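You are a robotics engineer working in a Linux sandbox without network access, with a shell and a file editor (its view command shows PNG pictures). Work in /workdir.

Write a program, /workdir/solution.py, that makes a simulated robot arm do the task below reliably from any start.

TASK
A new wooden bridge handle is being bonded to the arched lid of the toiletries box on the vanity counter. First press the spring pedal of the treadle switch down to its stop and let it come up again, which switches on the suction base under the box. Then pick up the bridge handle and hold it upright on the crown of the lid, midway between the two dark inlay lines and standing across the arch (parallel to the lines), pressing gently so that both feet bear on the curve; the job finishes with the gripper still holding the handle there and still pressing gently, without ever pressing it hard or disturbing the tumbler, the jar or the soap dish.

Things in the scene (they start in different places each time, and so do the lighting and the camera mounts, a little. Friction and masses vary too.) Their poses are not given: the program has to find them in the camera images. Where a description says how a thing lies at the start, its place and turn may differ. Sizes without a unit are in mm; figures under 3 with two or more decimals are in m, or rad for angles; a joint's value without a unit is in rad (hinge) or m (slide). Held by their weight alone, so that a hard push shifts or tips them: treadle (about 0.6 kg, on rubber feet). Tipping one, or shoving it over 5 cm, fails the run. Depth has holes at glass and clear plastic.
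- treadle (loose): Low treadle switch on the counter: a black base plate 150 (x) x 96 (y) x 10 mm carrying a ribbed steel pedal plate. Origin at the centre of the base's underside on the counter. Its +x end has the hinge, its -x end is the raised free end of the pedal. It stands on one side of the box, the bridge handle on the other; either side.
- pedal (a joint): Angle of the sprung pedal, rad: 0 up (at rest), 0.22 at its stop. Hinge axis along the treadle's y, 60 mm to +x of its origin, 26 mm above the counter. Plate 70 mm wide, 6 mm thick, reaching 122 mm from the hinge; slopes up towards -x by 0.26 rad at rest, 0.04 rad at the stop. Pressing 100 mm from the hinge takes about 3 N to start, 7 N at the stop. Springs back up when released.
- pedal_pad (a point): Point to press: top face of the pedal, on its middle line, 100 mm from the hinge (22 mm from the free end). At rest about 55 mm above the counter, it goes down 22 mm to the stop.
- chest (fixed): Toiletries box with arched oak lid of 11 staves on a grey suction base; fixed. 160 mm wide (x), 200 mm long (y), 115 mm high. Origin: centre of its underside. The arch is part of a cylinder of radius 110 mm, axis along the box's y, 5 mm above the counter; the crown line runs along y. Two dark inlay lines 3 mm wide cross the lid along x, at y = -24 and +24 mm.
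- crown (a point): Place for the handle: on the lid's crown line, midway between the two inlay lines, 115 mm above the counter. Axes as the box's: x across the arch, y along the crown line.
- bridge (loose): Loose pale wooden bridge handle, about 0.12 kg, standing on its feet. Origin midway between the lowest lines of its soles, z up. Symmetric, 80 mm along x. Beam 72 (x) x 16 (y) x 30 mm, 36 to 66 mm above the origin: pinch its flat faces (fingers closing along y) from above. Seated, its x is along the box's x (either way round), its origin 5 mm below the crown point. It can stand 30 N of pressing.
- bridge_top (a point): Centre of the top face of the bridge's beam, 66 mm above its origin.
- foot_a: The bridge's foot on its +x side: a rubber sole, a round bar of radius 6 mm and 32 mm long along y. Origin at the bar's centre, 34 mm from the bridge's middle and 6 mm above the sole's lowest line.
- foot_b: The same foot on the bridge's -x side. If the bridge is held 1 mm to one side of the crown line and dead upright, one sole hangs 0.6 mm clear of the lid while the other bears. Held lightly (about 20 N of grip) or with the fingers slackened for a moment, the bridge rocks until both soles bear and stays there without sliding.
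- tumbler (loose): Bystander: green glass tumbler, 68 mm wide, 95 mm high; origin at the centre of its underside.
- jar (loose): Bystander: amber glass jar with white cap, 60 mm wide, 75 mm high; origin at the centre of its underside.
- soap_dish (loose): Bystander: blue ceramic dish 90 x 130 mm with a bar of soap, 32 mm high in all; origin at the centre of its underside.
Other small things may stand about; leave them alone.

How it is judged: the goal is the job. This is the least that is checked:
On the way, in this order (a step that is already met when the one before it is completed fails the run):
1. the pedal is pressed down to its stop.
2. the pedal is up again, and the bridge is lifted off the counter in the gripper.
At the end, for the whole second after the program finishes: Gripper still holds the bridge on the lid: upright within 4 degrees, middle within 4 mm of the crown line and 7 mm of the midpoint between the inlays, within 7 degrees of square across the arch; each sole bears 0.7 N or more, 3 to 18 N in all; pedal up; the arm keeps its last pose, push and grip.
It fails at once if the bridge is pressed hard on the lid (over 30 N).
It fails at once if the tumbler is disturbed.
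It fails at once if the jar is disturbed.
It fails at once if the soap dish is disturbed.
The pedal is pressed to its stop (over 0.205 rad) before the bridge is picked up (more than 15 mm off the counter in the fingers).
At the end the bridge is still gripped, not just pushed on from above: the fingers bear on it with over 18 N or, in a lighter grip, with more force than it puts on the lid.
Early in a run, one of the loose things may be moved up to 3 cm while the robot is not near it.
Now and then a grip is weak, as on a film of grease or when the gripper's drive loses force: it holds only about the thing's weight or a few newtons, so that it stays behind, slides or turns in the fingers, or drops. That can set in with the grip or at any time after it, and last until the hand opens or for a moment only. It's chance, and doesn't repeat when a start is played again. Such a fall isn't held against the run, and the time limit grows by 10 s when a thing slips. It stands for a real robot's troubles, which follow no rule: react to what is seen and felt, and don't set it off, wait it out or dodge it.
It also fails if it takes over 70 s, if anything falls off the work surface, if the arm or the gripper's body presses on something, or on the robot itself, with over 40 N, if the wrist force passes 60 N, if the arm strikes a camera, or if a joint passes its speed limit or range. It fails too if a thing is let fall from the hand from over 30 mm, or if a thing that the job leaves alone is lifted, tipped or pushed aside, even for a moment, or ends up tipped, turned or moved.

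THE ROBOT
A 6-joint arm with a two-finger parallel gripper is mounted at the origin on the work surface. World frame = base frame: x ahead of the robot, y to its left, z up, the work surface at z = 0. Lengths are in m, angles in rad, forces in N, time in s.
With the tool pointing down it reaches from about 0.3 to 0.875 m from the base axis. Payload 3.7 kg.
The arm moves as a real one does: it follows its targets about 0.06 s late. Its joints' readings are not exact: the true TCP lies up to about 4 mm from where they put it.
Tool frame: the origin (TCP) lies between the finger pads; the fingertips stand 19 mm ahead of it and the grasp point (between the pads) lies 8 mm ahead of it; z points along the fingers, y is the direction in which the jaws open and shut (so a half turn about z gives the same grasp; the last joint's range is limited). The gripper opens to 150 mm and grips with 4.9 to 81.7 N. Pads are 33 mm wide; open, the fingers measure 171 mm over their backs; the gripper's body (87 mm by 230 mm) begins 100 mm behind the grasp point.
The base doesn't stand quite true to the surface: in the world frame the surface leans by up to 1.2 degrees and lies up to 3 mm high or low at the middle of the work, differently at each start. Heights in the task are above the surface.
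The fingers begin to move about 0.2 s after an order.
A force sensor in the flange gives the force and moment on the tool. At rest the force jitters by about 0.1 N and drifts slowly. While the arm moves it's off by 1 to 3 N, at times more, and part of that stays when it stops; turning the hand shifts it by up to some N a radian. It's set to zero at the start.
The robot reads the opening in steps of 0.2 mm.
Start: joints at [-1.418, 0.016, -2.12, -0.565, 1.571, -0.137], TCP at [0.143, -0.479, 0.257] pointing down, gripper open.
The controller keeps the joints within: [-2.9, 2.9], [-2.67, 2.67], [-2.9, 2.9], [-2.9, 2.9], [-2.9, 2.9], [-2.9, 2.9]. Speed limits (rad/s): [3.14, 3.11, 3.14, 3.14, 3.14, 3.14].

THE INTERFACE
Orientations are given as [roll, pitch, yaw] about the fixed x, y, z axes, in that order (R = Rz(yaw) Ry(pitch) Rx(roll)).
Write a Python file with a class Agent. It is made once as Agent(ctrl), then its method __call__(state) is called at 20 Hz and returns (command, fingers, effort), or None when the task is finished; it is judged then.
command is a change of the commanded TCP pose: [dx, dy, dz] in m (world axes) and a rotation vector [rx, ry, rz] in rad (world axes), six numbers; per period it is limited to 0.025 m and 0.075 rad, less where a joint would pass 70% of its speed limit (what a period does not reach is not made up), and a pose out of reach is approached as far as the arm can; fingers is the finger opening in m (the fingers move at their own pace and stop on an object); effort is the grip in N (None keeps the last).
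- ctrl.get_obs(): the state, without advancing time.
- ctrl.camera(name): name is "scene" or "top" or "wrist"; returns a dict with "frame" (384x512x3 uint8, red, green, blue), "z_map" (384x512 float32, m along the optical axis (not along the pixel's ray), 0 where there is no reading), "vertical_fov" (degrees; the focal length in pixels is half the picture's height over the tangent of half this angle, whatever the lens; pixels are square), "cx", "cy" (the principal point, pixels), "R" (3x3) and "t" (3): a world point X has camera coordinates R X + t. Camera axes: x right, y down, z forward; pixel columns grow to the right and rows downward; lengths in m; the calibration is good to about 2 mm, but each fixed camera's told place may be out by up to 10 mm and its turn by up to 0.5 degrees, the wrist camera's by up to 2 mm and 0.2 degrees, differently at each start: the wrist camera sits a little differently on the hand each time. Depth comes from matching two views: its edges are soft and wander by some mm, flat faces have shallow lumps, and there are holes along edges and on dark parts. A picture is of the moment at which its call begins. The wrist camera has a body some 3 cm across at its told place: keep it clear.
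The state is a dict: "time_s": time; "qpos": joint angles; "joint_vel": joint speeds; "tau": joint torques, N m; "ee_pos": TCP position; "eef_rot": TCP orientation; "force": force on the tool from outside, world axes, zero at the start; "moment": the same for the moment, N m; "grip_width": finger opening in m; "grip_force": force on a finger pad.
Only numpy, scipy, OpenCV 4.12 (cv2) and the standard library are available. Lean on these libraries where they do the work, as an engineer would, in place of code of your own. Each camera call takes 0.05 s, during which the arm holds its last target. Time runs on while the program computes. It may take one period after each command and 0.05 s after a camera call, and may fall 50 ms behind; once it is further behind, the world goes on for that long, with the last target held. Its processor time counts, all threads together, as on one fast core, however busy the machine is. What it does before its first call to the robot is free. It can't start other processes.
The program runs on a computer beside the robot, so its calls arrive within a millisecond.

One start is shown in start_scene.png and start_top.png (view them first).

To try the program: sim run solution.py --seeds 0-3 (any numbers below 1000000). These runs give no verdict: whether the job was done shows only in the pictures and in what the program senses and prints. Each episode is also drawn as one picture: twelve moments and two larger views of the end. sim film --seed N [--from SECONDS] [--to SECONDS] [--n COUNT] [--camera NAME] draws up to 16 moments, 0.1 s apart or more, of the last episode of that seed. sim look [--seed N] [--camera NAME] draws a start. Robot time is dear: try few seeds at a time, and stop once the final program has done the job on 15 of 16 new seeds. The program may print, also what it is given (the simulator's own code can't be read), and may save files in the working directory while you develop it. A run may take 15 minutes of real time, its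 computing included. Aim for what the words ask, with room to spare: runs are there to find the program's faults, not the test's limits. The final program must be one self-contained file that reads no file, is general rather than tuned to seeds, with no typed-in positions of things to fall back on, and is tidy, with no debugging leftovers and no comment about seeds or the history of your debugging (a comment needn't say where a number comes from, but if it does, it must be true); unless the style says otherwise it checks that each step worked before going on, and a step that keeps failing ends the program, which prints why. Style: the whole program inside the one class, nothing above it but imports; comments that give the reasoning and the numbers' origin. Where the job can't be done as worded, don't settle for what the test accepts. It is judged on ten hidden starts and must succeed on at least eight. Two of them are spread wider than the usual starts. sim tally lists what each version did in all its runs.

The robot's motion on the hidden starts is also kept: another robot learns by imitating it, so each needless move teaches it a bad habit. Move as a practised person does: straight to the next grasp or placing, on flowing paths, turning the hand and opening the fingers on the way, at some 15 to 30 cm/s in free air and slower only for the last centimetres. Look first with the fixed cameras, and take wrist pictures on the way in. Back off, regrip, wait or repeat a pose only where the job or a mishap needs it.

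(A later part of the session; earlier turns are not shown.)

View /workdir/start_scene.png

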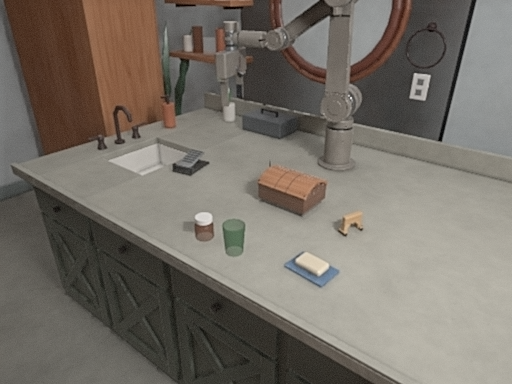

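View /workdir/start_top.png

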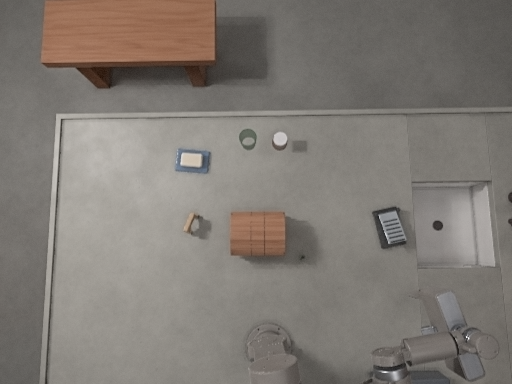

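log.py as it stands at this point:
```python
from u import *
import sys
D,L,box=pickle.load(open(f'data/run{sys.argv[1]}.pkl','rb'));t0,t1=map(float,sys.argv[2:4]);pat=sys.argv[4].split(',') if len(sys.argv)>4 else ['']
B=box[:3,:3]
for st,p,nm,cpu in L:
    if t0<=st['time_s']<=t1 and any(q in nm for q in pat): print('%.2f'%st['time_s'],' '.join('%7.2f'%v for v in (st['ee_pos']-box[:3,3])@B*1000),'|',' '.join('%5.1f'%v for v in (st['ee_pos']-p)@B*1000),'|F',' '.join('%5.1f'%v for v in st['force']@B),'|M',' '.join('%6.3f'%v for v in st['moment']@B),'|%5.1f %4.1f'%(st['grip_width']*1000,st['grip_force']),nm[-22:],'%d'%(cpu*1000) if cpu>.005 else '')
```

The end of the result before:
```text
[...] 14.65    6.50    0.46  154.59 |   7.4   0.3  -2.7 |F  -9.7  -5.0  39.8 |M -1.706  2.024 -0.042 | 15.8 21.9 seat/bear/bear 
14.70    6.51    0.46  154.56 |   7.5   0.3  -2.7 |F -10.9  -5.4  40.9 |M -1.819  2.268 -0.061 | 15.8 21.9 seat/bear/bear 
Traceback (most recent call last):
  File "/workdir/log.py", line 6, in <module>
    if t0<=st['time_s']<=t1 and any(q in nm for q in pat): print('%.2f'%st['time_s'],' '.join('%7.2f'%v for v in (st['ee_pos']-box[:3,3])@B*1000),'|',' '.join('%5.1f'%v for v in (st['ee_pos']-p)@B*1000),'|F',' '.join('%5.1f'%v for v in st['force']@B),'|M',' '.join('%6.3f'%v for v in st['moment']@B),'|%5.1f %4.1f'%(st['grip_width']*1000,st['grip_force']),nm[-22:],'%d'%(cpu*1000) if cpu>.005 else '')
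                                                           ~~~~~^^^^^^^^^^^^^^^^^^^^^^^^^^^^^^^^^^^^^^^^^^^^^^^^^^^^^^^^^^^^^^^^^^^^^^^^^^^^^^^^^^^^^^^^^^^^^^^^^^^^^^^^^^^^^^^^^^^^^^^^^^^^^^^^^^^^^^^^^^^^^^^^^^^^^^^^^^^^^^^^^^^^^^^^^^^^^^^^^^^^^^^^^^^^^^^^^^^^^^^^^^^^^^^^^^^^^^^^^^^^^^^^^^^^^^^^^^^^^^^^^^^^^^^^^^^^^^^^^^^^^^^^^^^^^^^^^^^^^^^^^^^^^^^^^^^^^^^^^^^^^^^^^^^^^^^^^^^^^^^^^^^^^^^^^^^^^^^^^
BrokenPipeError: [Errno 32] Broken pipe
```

```bash
cd /workdir; python3 log.py 2 0 12.3 | awk 'NR%3==0'; python3 log.py 2 15 70 | awk 'NR%12==0'
```

```text
0.15 -151.84 -656.24  263.72 |  -0.6 -11.8   0.8 |F  -0.4  -1.3  -0.1 |M -0.115  0.012 -0.015 |149.9  0.0 work_pedal/travel/move 
0.30 -151.31 -636.75  261.69 |  -1.4 -25.9   1.6 |F  -0.3  -1.9  -0.4 |M -0.106 -0.004  0.013 |146.3  0.0 work_pedal/travel/move 
0.45 -149.86 -598.01  258.44 |  -1.7 -29.0   1.9 |F   0.8  -0.7  -1.1 |M -0.012 -0.013 -0.006 |122.2  0.0 work_pedal/travel/move 
0.60 -147.85 -555.83  255.55 |  -1.4 -28.7   2.5 |F  -0.8  -0.0  -0.4 |M -0.000  0.011  0.004 | 95.7  0.0 work_pedal/travel/move 
0.75 -145.90 -514.19  252.41 |  -1.1 -28.8   2.9 |F   0.8  -0.3  -0.5 |M  0.004 -0.002  0.012 | 69.2  0.0 work_pedal/travel/move 
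0.90 -144.16 -472.39  248.94 |  -1.1 -28.9   2.9 |F   0.9  -0.5   0.5 |M  0.013 -0.004 -0.007 | 42.7  0.0 work_pedal/travel/move 
1.05 -142.41 -430.61  245.53 |  -1.1 -28.9   3.0 |F   0.4  -0.0   0.3 |M -0.011  0.016  0.004 | 16.1  0.0 work_pedal/travel/move 
1.20 -140.62 -388.82  242.13 |  -1.0 -28.9   3.1 |F  -1.2  -0.0  -0.2 |M -0.016 -0.009 -0.015 |  0.9  0.0 work_pedal/travel/move 
1.35 -138.84 -347.00  238.72 |  -0.9 -28.9   3.3 |F  -1.1  -0.2  -1.2 |M  0.001 -0.009  0.005 |  0.4  0.0 work_pedal/travel/move 
1.50 -137.69 -304.98  234.74 |  -1.5 -28.7   2.8 |F   0.8   0.3  -1.1 |M -0.009  0.011 -0.015 |  0.4  0.0 work_pedal/travel/move 
1.65 -135.79 -263.20  232.03 |  -1.3 -28.8   3.6 |F  -0.7   0.9  -0.0 |M -0.011  0.001 -0.011 |  0.4  0.0 work_pedal/travel/move 
1.80 -134.56 -221.37  228.05 |  -1.7 -28.7   3.1 |F  -0.8   0.9  -0.3 |M -0.006 -0.002 -0.005 |  0.4  0.0 work_pedal/travel/move 
1.95 -133.21 -179.63  224.15 |  -2.1 -28.8   2.7 |F  -2.2   0.5  -0.2 |M -0.009 -0.004 -0.012 |  0.4  0.0 work_pedal/travel/move 
2.10 -131.48 -137.93  220.65 |  -2.1 -28.9   2.8 |F  -0.2   1.5  -0.7 |M -0.005 -0.011 -0.003 |  0.4  0.0 work_pedal/travel/move 
2.25 -129.77  -96.23  217.11 |  -2.1 -29.1   2.7 |F  -1.5   0.0   0.3 |M -0.005 -0.012 -0.029 |  0.4  0.0 work_pedal/travel/move 
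2.40 -128.05  -54.54  213.56 |  -2.1 -29.2   2.7 |F  -2.1   1.3   0.4 |M -0.015 -0.007 -0.009 |  0.4  0.0 work_pedal/travel/move 
2.55 -126.30  -12.81  210.03 |  -2.0 -29.3   2.7 |F  -1.6   0.5   0.7 |M -0.013 -0.006 -0.021 |  0.4  0.0 work_pedal/travel/move 
2.70 -124.53   28.94  206.54 |  -1.9 -29.3   2.7 |F  -1.1   0.6  -0.1 |M -0.012  0.001 -0.002 |  0.4  0.0 work_pedal/travel/move 
2.85 -122.78   70.72  203.05 |  -1.9 -29.4   2.7 |F  -2.1   1.6  -0.3 |M  0.001 -0.014 -0.015 |  0.4  0.0 work_pedal/travel/move 
3.00 -120.58  112.98  200.09 |  -1.4 -28.9   3.3 |F  -0.4   1.0   0.9 |M -0.003 -0.019 -0.012 |  0.4  0.0 work_pedal/travel/move 
3.15 -118.86  154.75  196.59 |  -1.4 -29.0   3.3 |F   0.2   1.3   1.0 |M -0.026 -0.000 -0.007 |  0.4  0.0 work_pedal/travel/move 
3.30 -117.10  196.46  193.13 |  -1.2 -25.6   3.1 |F  -0.1   0.6   0.5 |M  0.025 -0.027 -0.018 |  0.4  0.0 work_pedal/travel/move 
3.50 -115.54  234.46  189.35 |   2.7  -9.7   8.4 |F  -0.1   1.0   1.6 |M -0.021 -0.081 -0.004 |  0.4  0.0 ess_pedal/descend/move 
3.65 -118.16  246.46  176.89 |   1.0  -1.4  23.1 |F  -0.5   1.6   1.5 |M  0.077  0.006 -0.001 |  0.4  0.0 ess_pedal/descend/move 
3.80 -119.04  247.30  146.17 |   0.2  -0.4  22.4 |F  -0.9   2.6   1.6 |M -0.043 -0.005 -0.000 |  0.4  0.0 ess_pedal/descend/move 
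3.95 -119.37  246.45  115.42 |  -0.2  -0.8  20.9 |F  -0.1   2.2   0.9 |M -0.010 -0.008 -0.017 |  0.4  0.0 ess_pedal/descend/move 
4.10 -119.77  245.55   87.53 |  -0.6  -1.4  10.1 |F  -0.1   1.1  -0.7 |M -0.035  0.004  0.007 |  0.4  0.0 ess_pedal/descend/move 
4.25 -119.82  245.35   74.53 |   0.5  -1.6   4.5 |F  -0.4   1.7  -0.0 |M -0.033 -0.007 -0.011 |  0.4  0.0 work_pedal/press_pedal 
4.40 -119.63  246.82   70.11 |   1.8  -0.1   7.5 |F  -2.0  -0.6   4.7 |M -0.597  0.465  0.036 |  0.4  1.8 work_pedal/press_pedal 
4.55 -121.30  246.83   62.04 |   1.2  -0.1   6.3 |F  -3.2  -0.1   6.0 |M -0.506  0.739  0.032 |  0.4  2.5 work_pedal/press_pedal 
4.70 -122.29  246.83   55.73 |   0.7  -0.1   3.0 |F  -2.0  -0.4   6.7 |M -0.391  0.501  0.015 |  0.4  2.9 work_pedal/press_pedal 
4.85 -122.48  246.83   53.74 |   0.7  -0.1   2.3 |F  -2.1  -0.5   6.4 |M -0.610  0.577  0.029 |  0.4  3.0 work_pedal/press_pedal 
5.00 -122.60  246.86   52.70 |   0.8  -0.1   2.6 |F  -2.3  -1.1   6.3 |M -0.729  0.550  0.030 |  0.4  3.1 work_pedal/press_pedal 
5.15 -122.66  246.94   51.56 |   0.8  -0.0   0.1 |F  -4.0  -4.4  12.2 |M -1.439  1.065  0.065 |  0.4  5.9 work_pedal/move 45
5.40 -122.77  246.53   55.55 |   0.1  -0.7 -16.1 |F   3.3   4.4   3.1 |M  0.524 -1.073 -0.060 |  0.4  2.4 work_pedal/move 
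5.55 -123.62  245.78   79.74 |  -2.0  -1.9 -30.7 |F  -1.7   1.4  -1.6 |M  0.016  0.022 -0.008 |  0.4  0.0 work_pedal/move 
5.70 -122.49  246.97  122.23 |  -2.1  -1.2 -28.9 |F   0.2   2.0  -0.0 |M  0.008 -0.020 -0.008 |  0.4  0.0 work_pedal/move 
5.90 -120.13  246.53  162.15 |  -3.9  11.0 -17.4 |F  -0.7   2.1  -1.8 |M  0.048  0.038 -0.019 |  0.4  0.0 pick/travel/move 
6.05 -114.19  228.70  185.85 |  -6.4  25.6  -5.5 |F  -2.7   3.1   2.6 |M  0.106 -0.007 -0.023 |  4.3  0.0 pick/travel/move 
6.20 -104.72  191.07  192.96 |  -7.2  28.7   0.8 |F  -0.5   3.4  -0.3 |M -0.012 -0.009  0.004 | 28.2  0.0 pick/travel/move 
6.35  -95.03  148.75  191.37 |  -7.7  27.1  -0.8 |F  -2.4   4.3  -0.0 |M -0.025 -0.003 -0.014 | 39.5  0.0 pick/travel/move 
6.50  -84.65  108.07  191.40 |  -7.6  27.2  -0.7 |F  -0.9   1.8   0.4 |M -0.010 -0.025 -0.019 | 39.9  0.0 pick/travel/move 
6.65  -74.40   67.37  191.42 |  -7.5  27.2  -0.6 |F  -1.4   1.2  -1.9 |M -0.006 -0.009 -0.020 | 39.9  0.0 pick/travel/move 
6.80  -64.14   26.68  191.46 |  -7.5  27.3  -0.5 |F   0.0   4.4  -0.4 |M -0.006 -0.010 -0.015 | 39.9  0.0 pick/travel/move 
6.95  -53.86  -14.02  191.49 |  -7.4  27.3  -0.4 |F  -1.3   2.8   0.5 |M -0.018 -0.027 -0.004 | 39.9  0.0 pick/travel/move 
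7.10  -43.59  -54.71  191.49 |  -7.3  27.4  -0.4 |F  -1.9   3.1   0.7 |M -0.014 -0.012 -0.005 | 39.9  0.0 pick/travel/move 
7.25  -33.35  -95.42  191.46 |  -7.3  27.4  -0.3 |F  -2.2   1.9   0.9 |M -0.013 -0.037  0.004 | 39.9  0.0 pick/travel/move 
7.40  -23.08 -136.12  191.46 |  -7.2  27.4  -0.3 |F  -2.6   2.5  -0.2 |M -0.018 -0.017 -0.012 | 39.9  0.0 pick/travel/move 
7.55  -13.00 -176.84  191.68 |  -7.4  27.5  -0.0 |F  -1.5   2.7   0.6 |M -0.014 -0.015 -0.007 | 39.9  0.0 pick/travel/move 
7.70   -2.89 -217.52  191.99 |  -7.5  27.5   0.4 |F  -2.3   3.2  -0.6 |M -0.022 -0.005  0.000 | 39.9  0.0 pick/travel/move 
7.85    7.70 -258.23  192.20 |  -7.1  27.5   0.6 |F  -3.3   0.6  -0.4 |M -0.007 -0.007 -0.012 | 39.9  0.0 pick/travel/move 
8.00   17.92 -298.93  192.07 |  -7.1  27.6   0.6 |F  -2.5   2.7   1.1 |M -0.028 -0.004  0.005 | 39.9  0.0 pick/travel/move 
8.15   28.21 -339.63  192.03 |  -7.0  27.6   0.6 |F  -1.6   1.6   0.7 |M -0.015 -0.024  0.016 | 39.9  0.0 pick/travel/move 
8.30   38.48 -380.27  191.91 |  -6.9  27.7   0.5 |F  -3.2   3.2   0.1 |M -0.012 -0.010 -0.002 | 39.9  0.0 pick/travel/move 
8.45   48.79 -420.85  191.83 |  -6.3  25.7   0.5 |F  -0.7   1.6  -0.6 |M -0.014 -0.025  0.011 | 39.9  0.0 pick/travel/move 
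8.60   57.84 -456.51  191.67 |  -2.2  17.0   2.6 |F  -1.3   1.9  -0.9 |M -0.095 -0.048  0.010 | 39.9  0.0 pick/descend/move 29
8.80   60.96 -478.96  186.51 |   0.6   8.2  17.9 |F  -2.0   2.1   2.1 |M -0.047 -0.010  0.007 | 39.9  0.0 pick/descend/move 
8.95   61.77 -488.66  161.89 |   1.4   0.1  23.3 |F  -3.3   1.2   0.1 |M -0.054 -0.007  0.006 | 39.9  0.0 pick/descend/move 
9.10   60.42 -488.48  129.64 |   0.0   0.7  21.0 |F  -2.5   1.7   0.5 |M -0.017 -0.022 -0.007 | 39.9  0.0 pick/descend/move 
9.25   60.57 -489.03   99.77 |   0.2   0.7  21.2 |F  -2.2   3.1   0.1 |M -0.010 -0.022  0.004 | 39.9  0.0 pick/descend/move 
9.40   60.43 -489.44   69.95 |   0.1   0.6  15.8 |F  -2.4   2.6   0.7 |M -0.014 -0.038 -0.002 | 39.9  0.0 pick/descend/move 
9.55   59.36 -489.19   48.44 |  -1.0   1.0   1.4 |F  -2.2   2.4  -1.2 |M -0.007 -0.012 -0.018 | 39.9  0.0 pick/close 
9.70   59.86 -489.49   46.28 |  -0.5   0.7  -0.8 |F  -2.0   2.1   0.5 |M -0.040 -0.034  0.002 | 39.9  0.0 pick/close 
9.85   60.60 -489.94   48.06 |   0.2   0.2   1.0 |F  -2.7   2.2  -0.0 |M -0.005 -0.028  0.007 | 20.8  0.0 pick/close 
10.00   60.23 -490.07   49.59 |  -0.1  -0.1 -11.0 |F  -2.9   2.0  -2.3 |M -0.011 -0.024 -0.001 | 15.8 22.0 pick 
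10.15   59.23 -489.45   67.87 |  -1.1  -0.2 -40.4 |F  -2.9   1.8  -3.7 |M  0.004 -0.029 -0.004 | 15.8 22.0 carry 21
10.35   58.83 -488.63  105.94 |  -1.6  -0.0 -44.3 |F  -2.9   2.0  -4.1 |M  0.025  0.080  0.003 | 15.8 22.0 carry 
10.50   61.23 -489.21  151.22 |   1.6  -7.9 -31.3 |F  -2.6   1.5   0.0 |M -0.098 -0.047  0.019 | 15.8 22.0 carry 
10.65   60.14 -477.68  180.26 |   3.6 -23.8 -19.0 |F  -1.7   1.7  -2.3 |M -0.120  0.020  0.006 | 15.8 22.0 carry 
10.80   57.11 -444.30  191.84 |   5.3 -31.8  -9.4 |F  -1.7   0.4   0.8 |M -0.091 -0.084 -0.007 | 15.8 22.0 carry 
10.95   50.49 -400.63  189.89 |   3.4 -29.9 -11.5 |F  -1.2   1.5  -1.1 |M  0.013  0.006 -0.009 | 15.8 22.0 carry 
11.10   45.84 -358.69  189.73 |   3.5 -29.7 -11.8 |F  -3.4   1.0  -1.3 |M -0.019 -0.010  0.001 | 15.8 22.0 carry 
11.25   41.20 -316.97  189.83 |   3.6 -29.7 -11.7 |F  -2.2   0.9  -1.6 |M -0.020 -0.023 -0.005 | 15.8 22.0 carry 
11.40   36.51 -275.30  189.90 |   3.7 -29.7 -11.7 |F  -0.8   0.7  -0.6 |M  0.004 -0.005  0.009 | 15.8 22.0 carry 
11.55   31.86 -233.64  189.99 |   3.7 -29.8 -11.7 |F  -0.6   1.5  -0.7 |M -0.016 -0.013 -0.007 | 15.8 22.0 carry 
11.70   26.74 -191.88  190.00 |   3.4 -29.8 -11.7 |F  -1.4   2.0  -1.9 |M  0.001  0.012 -0.007 | 15.8 22.0 carry 
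11.85   22.54 -150.07  191.14 |   3.9 -29.7 -10.7 |F   0.7   0.2  -0.3 |M -0.003  0.007 -0.011 | 15.8 22.0 carry 
12.00   17.85 -108.31  191.21 |   4.0 -29.7 -10.7 |F  -0.3   0.4  -0.6 |M -0.007  0.001  0.000 | 15.8 22.0 carry 
12.15   13.14  -66.50  191.26 |   3.9 -28.7 -10.7 |F  -0.2   2.3  -2.0 |M -0.026  0.006 -0.012 | 15.8 22.0 carry 
12.30    8.82  -27.68  191.36 |   4.2 -18.2  -8.4 |F  -0.2   2.0  -1.1 |M  0.081  0.017 -0.010 | 15.8 22.0 seat/lower 30
15.55    6.57    0.45  154.40 |   7.8   0.3  -2.3 |F  -9.8  -5.1  41.8 |M -1.793  1.922 -0.067 | 15.8 21.9 seat/bear/bear 
16.15    6.68    0.48  154.20 |   8.0   0.3  -2.2 |F  -7.7  -4.6  39.5 |M -1.628  1.343 -0.052 | 15.8 21.9 seat/bear/bear 
16.75    6.78    0.48  154.06 |   8.1   0.3  -2.1 |F  -7.8  -4.8  40.2 |M -1.666  1.382 -0.044 | 15.8 21.9 seat/bear/bear 
17.35    6.86    0.48  153.91 |   8.1   0.4  -2.1 |F  -9.2  -5.1  41.4 |M -1.786  1.709 -0.081 | 15.8 21.9 seat/bear/bear 
17.95    6.99    0.47  153.66 |   8.2   0.4  -2.0 |F  -8.6  -5.2  40.7 |M -1.671  1.416 -0.090 | 15.8 21.9 seat/bear/bear 
18.55    7.10    0.49  153.45 |   8.0   0.4  -2.0 |F  -9.8  -5.0  43.0 |M -1.782  1.559 -0.110 | 15.8 21.9 seat/bear 
19.15    7.44    0.60  152.95 |   7.5   0.7  -2.4 |F  -9.8  -5.9  41.8 |M -1.927  1.446 -0.097 | 15.8 21.9 seat/bear 
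19.75    7.62    0.63  152.66 |   7.8   0.8  -2.4 |F -11.2  -6.1  41.7 |M -2.011  1.911 -0.097 | 15.8 21.9 seat/bear 
20.35    7.60    0.60  152.64 |   7.7   0.8  -2.2 |F  -8.7  -5.2  41.2 |M -1.777  1.323 -0.069 | 15.8 21.9 seat/bear 
20.95    7.61    0.62  152.62 |   7.4   0.9  -2.4 |F -11.0  -5.5  43.1 |M -1.857  1.885 -0.099 | 15.8 21.9 seat/bear 
21.55    7.58    0.44  152.49 |   8.0   0.5  -2.1 |F  -8.0  -3.7  39.8 |M -1.415  1.432 -0.080 | 15.8 21.9 seat/bear 
22.15    7.80    0.49  152.04 |   8.2   0.4  -1.9 |F  -6.7  -4.2  39.3 |M -1.439  1.011 -0.087 | 15.8 21.9 seat/bear 
22.75    8.05    0.53  151.56 |   8.4   0.4  -1.8 |F  -6.2  -4.5  38.1 |M -1.420  0.748 -0.089 | 15.8 21.9 seat/bear 
23.35    8.12    0.53  151.36 |   8.4   0.4  -1.8 |F  -8.4  -5.3  41.8 |M -1.698  1.192 -0.110 | 15.8 21.9 seat/bear 
23.95    8.16    0.55  151.28 |   8.0   0.5  -1.9 |F  -9.2  -5.4  43.6 |M -1.678  1.232 -0.111 | 15.8 21.9 seat/bear 
24.55    8.25    0.58  151.24 |   8.1   0.6  -2.1 |F -10.4  -5.1  41.8 |M -1.636  1.683 -0.136 | 15.8 21.9 seat/bear/bear 
25.15    8.40    0.52  150.74 |   8.2   0.4  -1.8 |F  -6.5  -4.0  37.7 |M -1.378  0.681 -0.117 | 15.8 21.9 seat/bear/bear 
25.75    8.57    0.55  150.13 |   8.5   0.3  -1.6 |F  -5.9  -4.6  39.0 |M -1.425  0.341 -0.167 | 15.8 22.0 seat/bear/bear 
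26.35    8.73    0.54  149.47 |   8.6   0.2  -1.6 |F  -5.9  -4.9  38.6 |M -1.512  0.291 -0.228 | 15.8 22.0 seat/bear/bear 
26.95    8.91    0.55  148.73 |   8.7   0.2  -1.5 |F  -6.7  -5.4  40.1 |M -1.519  0.153 -0.270 | 15.8 22.0 seat/bear/bear 
27.60    5.88    0.23  144.55 |   5.6  -0.1  -5.2 |F  -0.4   0.9   1.0 |M  0.034  0.133 -0.012 | 19.7  0.0 seat/regrip/release 
28.25    3.54   -1.48  143.68 |   1.3  -0.4 -11.8 |F   0.1   1.2  -0.4 |M  0.009 -0.030 -0.010 | 29.9  0.0 seat/regrip/close 
28.90    1.69   -1.03  141.41 |   1.8  -0.1  -4.7 |F -10.2  -2.1  36.8 |M -1.016  1.636 -0.055 | 15.2 22.0 seat/lower 
29.50    4.36   -0.62  138.62 |   5.7   0.5  -4.9 |F -12.1  -6.6  37.4 |M -2.064  2.263 -0.104 | 15.2 22.0 seat/bear/bear 
30.10    4.69   -0.62  138.29 |   6.5   0.7  -4.2 |F -12.0  -6.7  40.2 |M -2.056  2.096 -0.134 | 15.2 22.0 seat/bear/bear 
30.70    5.04   -0.65  137.91 |   7.0   0.9  -3.7 |F -10.5  -6.1  39.9 |M -1.923  1.603 -0.152 | 15.2 22.0 seat/bear/bear 
31.30    5.43   -0.65  137.45 |   7.2   0.9  -3.4 |F  -8.9  -5.8  40.8 |M -1.837  1.306 -0.161 | 15.2 22.0 seat/bear/bear 
31.90    5.82   -0.63  136.96 |   7.5   1.0  -3.2 |F  -9.0  -5.3  40.8 |M -1.861  1.188 -0.189 | 15.2 22.0 seat/bear/bear 
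32.50    6.27   -0.64  136.37 |   7.7   0.9  -2.9 |F  -7.3  -5.4  38.5 |M -1.716  0.654 -0.214 | 15.2 22.0 seat/bear/bear 
33.10    6.79   -0.64  135.70 |   7.8   0.8  -2.8 |F  -7.0  -5.5  38.8 |M -1.738  0.465 -0.238 | 15.2 22.0 seat/bear/bear 
33.70    6.95   -0.54  134.54 |   7.0   1.2  -3.8 |F -10.2  -7.0  43.1 |M -2.130  0.930 -0.284 | 15.2 22.0 seat/bear 
34.30    7.12   -0.53  134.23 |   6.9   1.4  -4.1 |F  -9.5  -5.8  41.3 |M -1.820  0.875 -0.242 | 15.2 24.1 seat/bear 
34.90    7.12   -0.53  134.22 |   6.9   1.5  -3.6 |F  -9.6  -6.0  41.4 |M -1.830  0.901 -0.245 | 15.2 24.1 seat/bear 
35.50    7.14   -0.51  134.22 |   6.3   1.6  -3.5 |F -12.5  -5.9  44.1 |M -1.910  1.539 -0.261 | 15.2 24.4 seat/bear 
36.10    7.16   -0.57  134.24 |   6.9   1.6  -3.4 |F -11.5  -4.1  42.8 |M -1.562  2.066 -0.190 | 15.2 27.2 seat/bear 
36.70    7.00   -0.54  134.24 |   7.0   1.4  -3.4 |F -10.4  -5.3  44.3 |M -1.729  2.390 -0.123 | 15.2 32.9 seat/bear 
37.30    6.70   -0.54  134.32 |   6.9   1.3  -3.4 |F -10.7  -5.3  44.0 |M -1.780  2.361 -0.132 | 15.2 37.8 seat/bear 
37.90    6.54   -0.52  134.44 |   6.9   1.2  -3.5 |F  -9.6  -5.1  44.2 |M -1.767  2.088 -0.154 | 15.2 37.5 seat/bear 
38.50    6.51   -0.51  134.42 |   6.8   1.2  -3.6 |F  -9.4  -5.3  43.4 |M -1.783  1.968 -0.140 | 15.2 37.3 seat/bear 
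39.10    6.54   -0.49  134.41 |   6.2   1.3  -3.9 |F -12.2  -6.7  45.8 |M -2.141  2.658 -0.152 | 15.2 38.6 seat/bear 
39.70    6.74   -0.48  134.26 |   6.1   1.6  -4.6 |F -11.4  -6.2  43.2 |M -1.861  1.921 -0.153 | 15.2 38.2 seat/bear/bear
```

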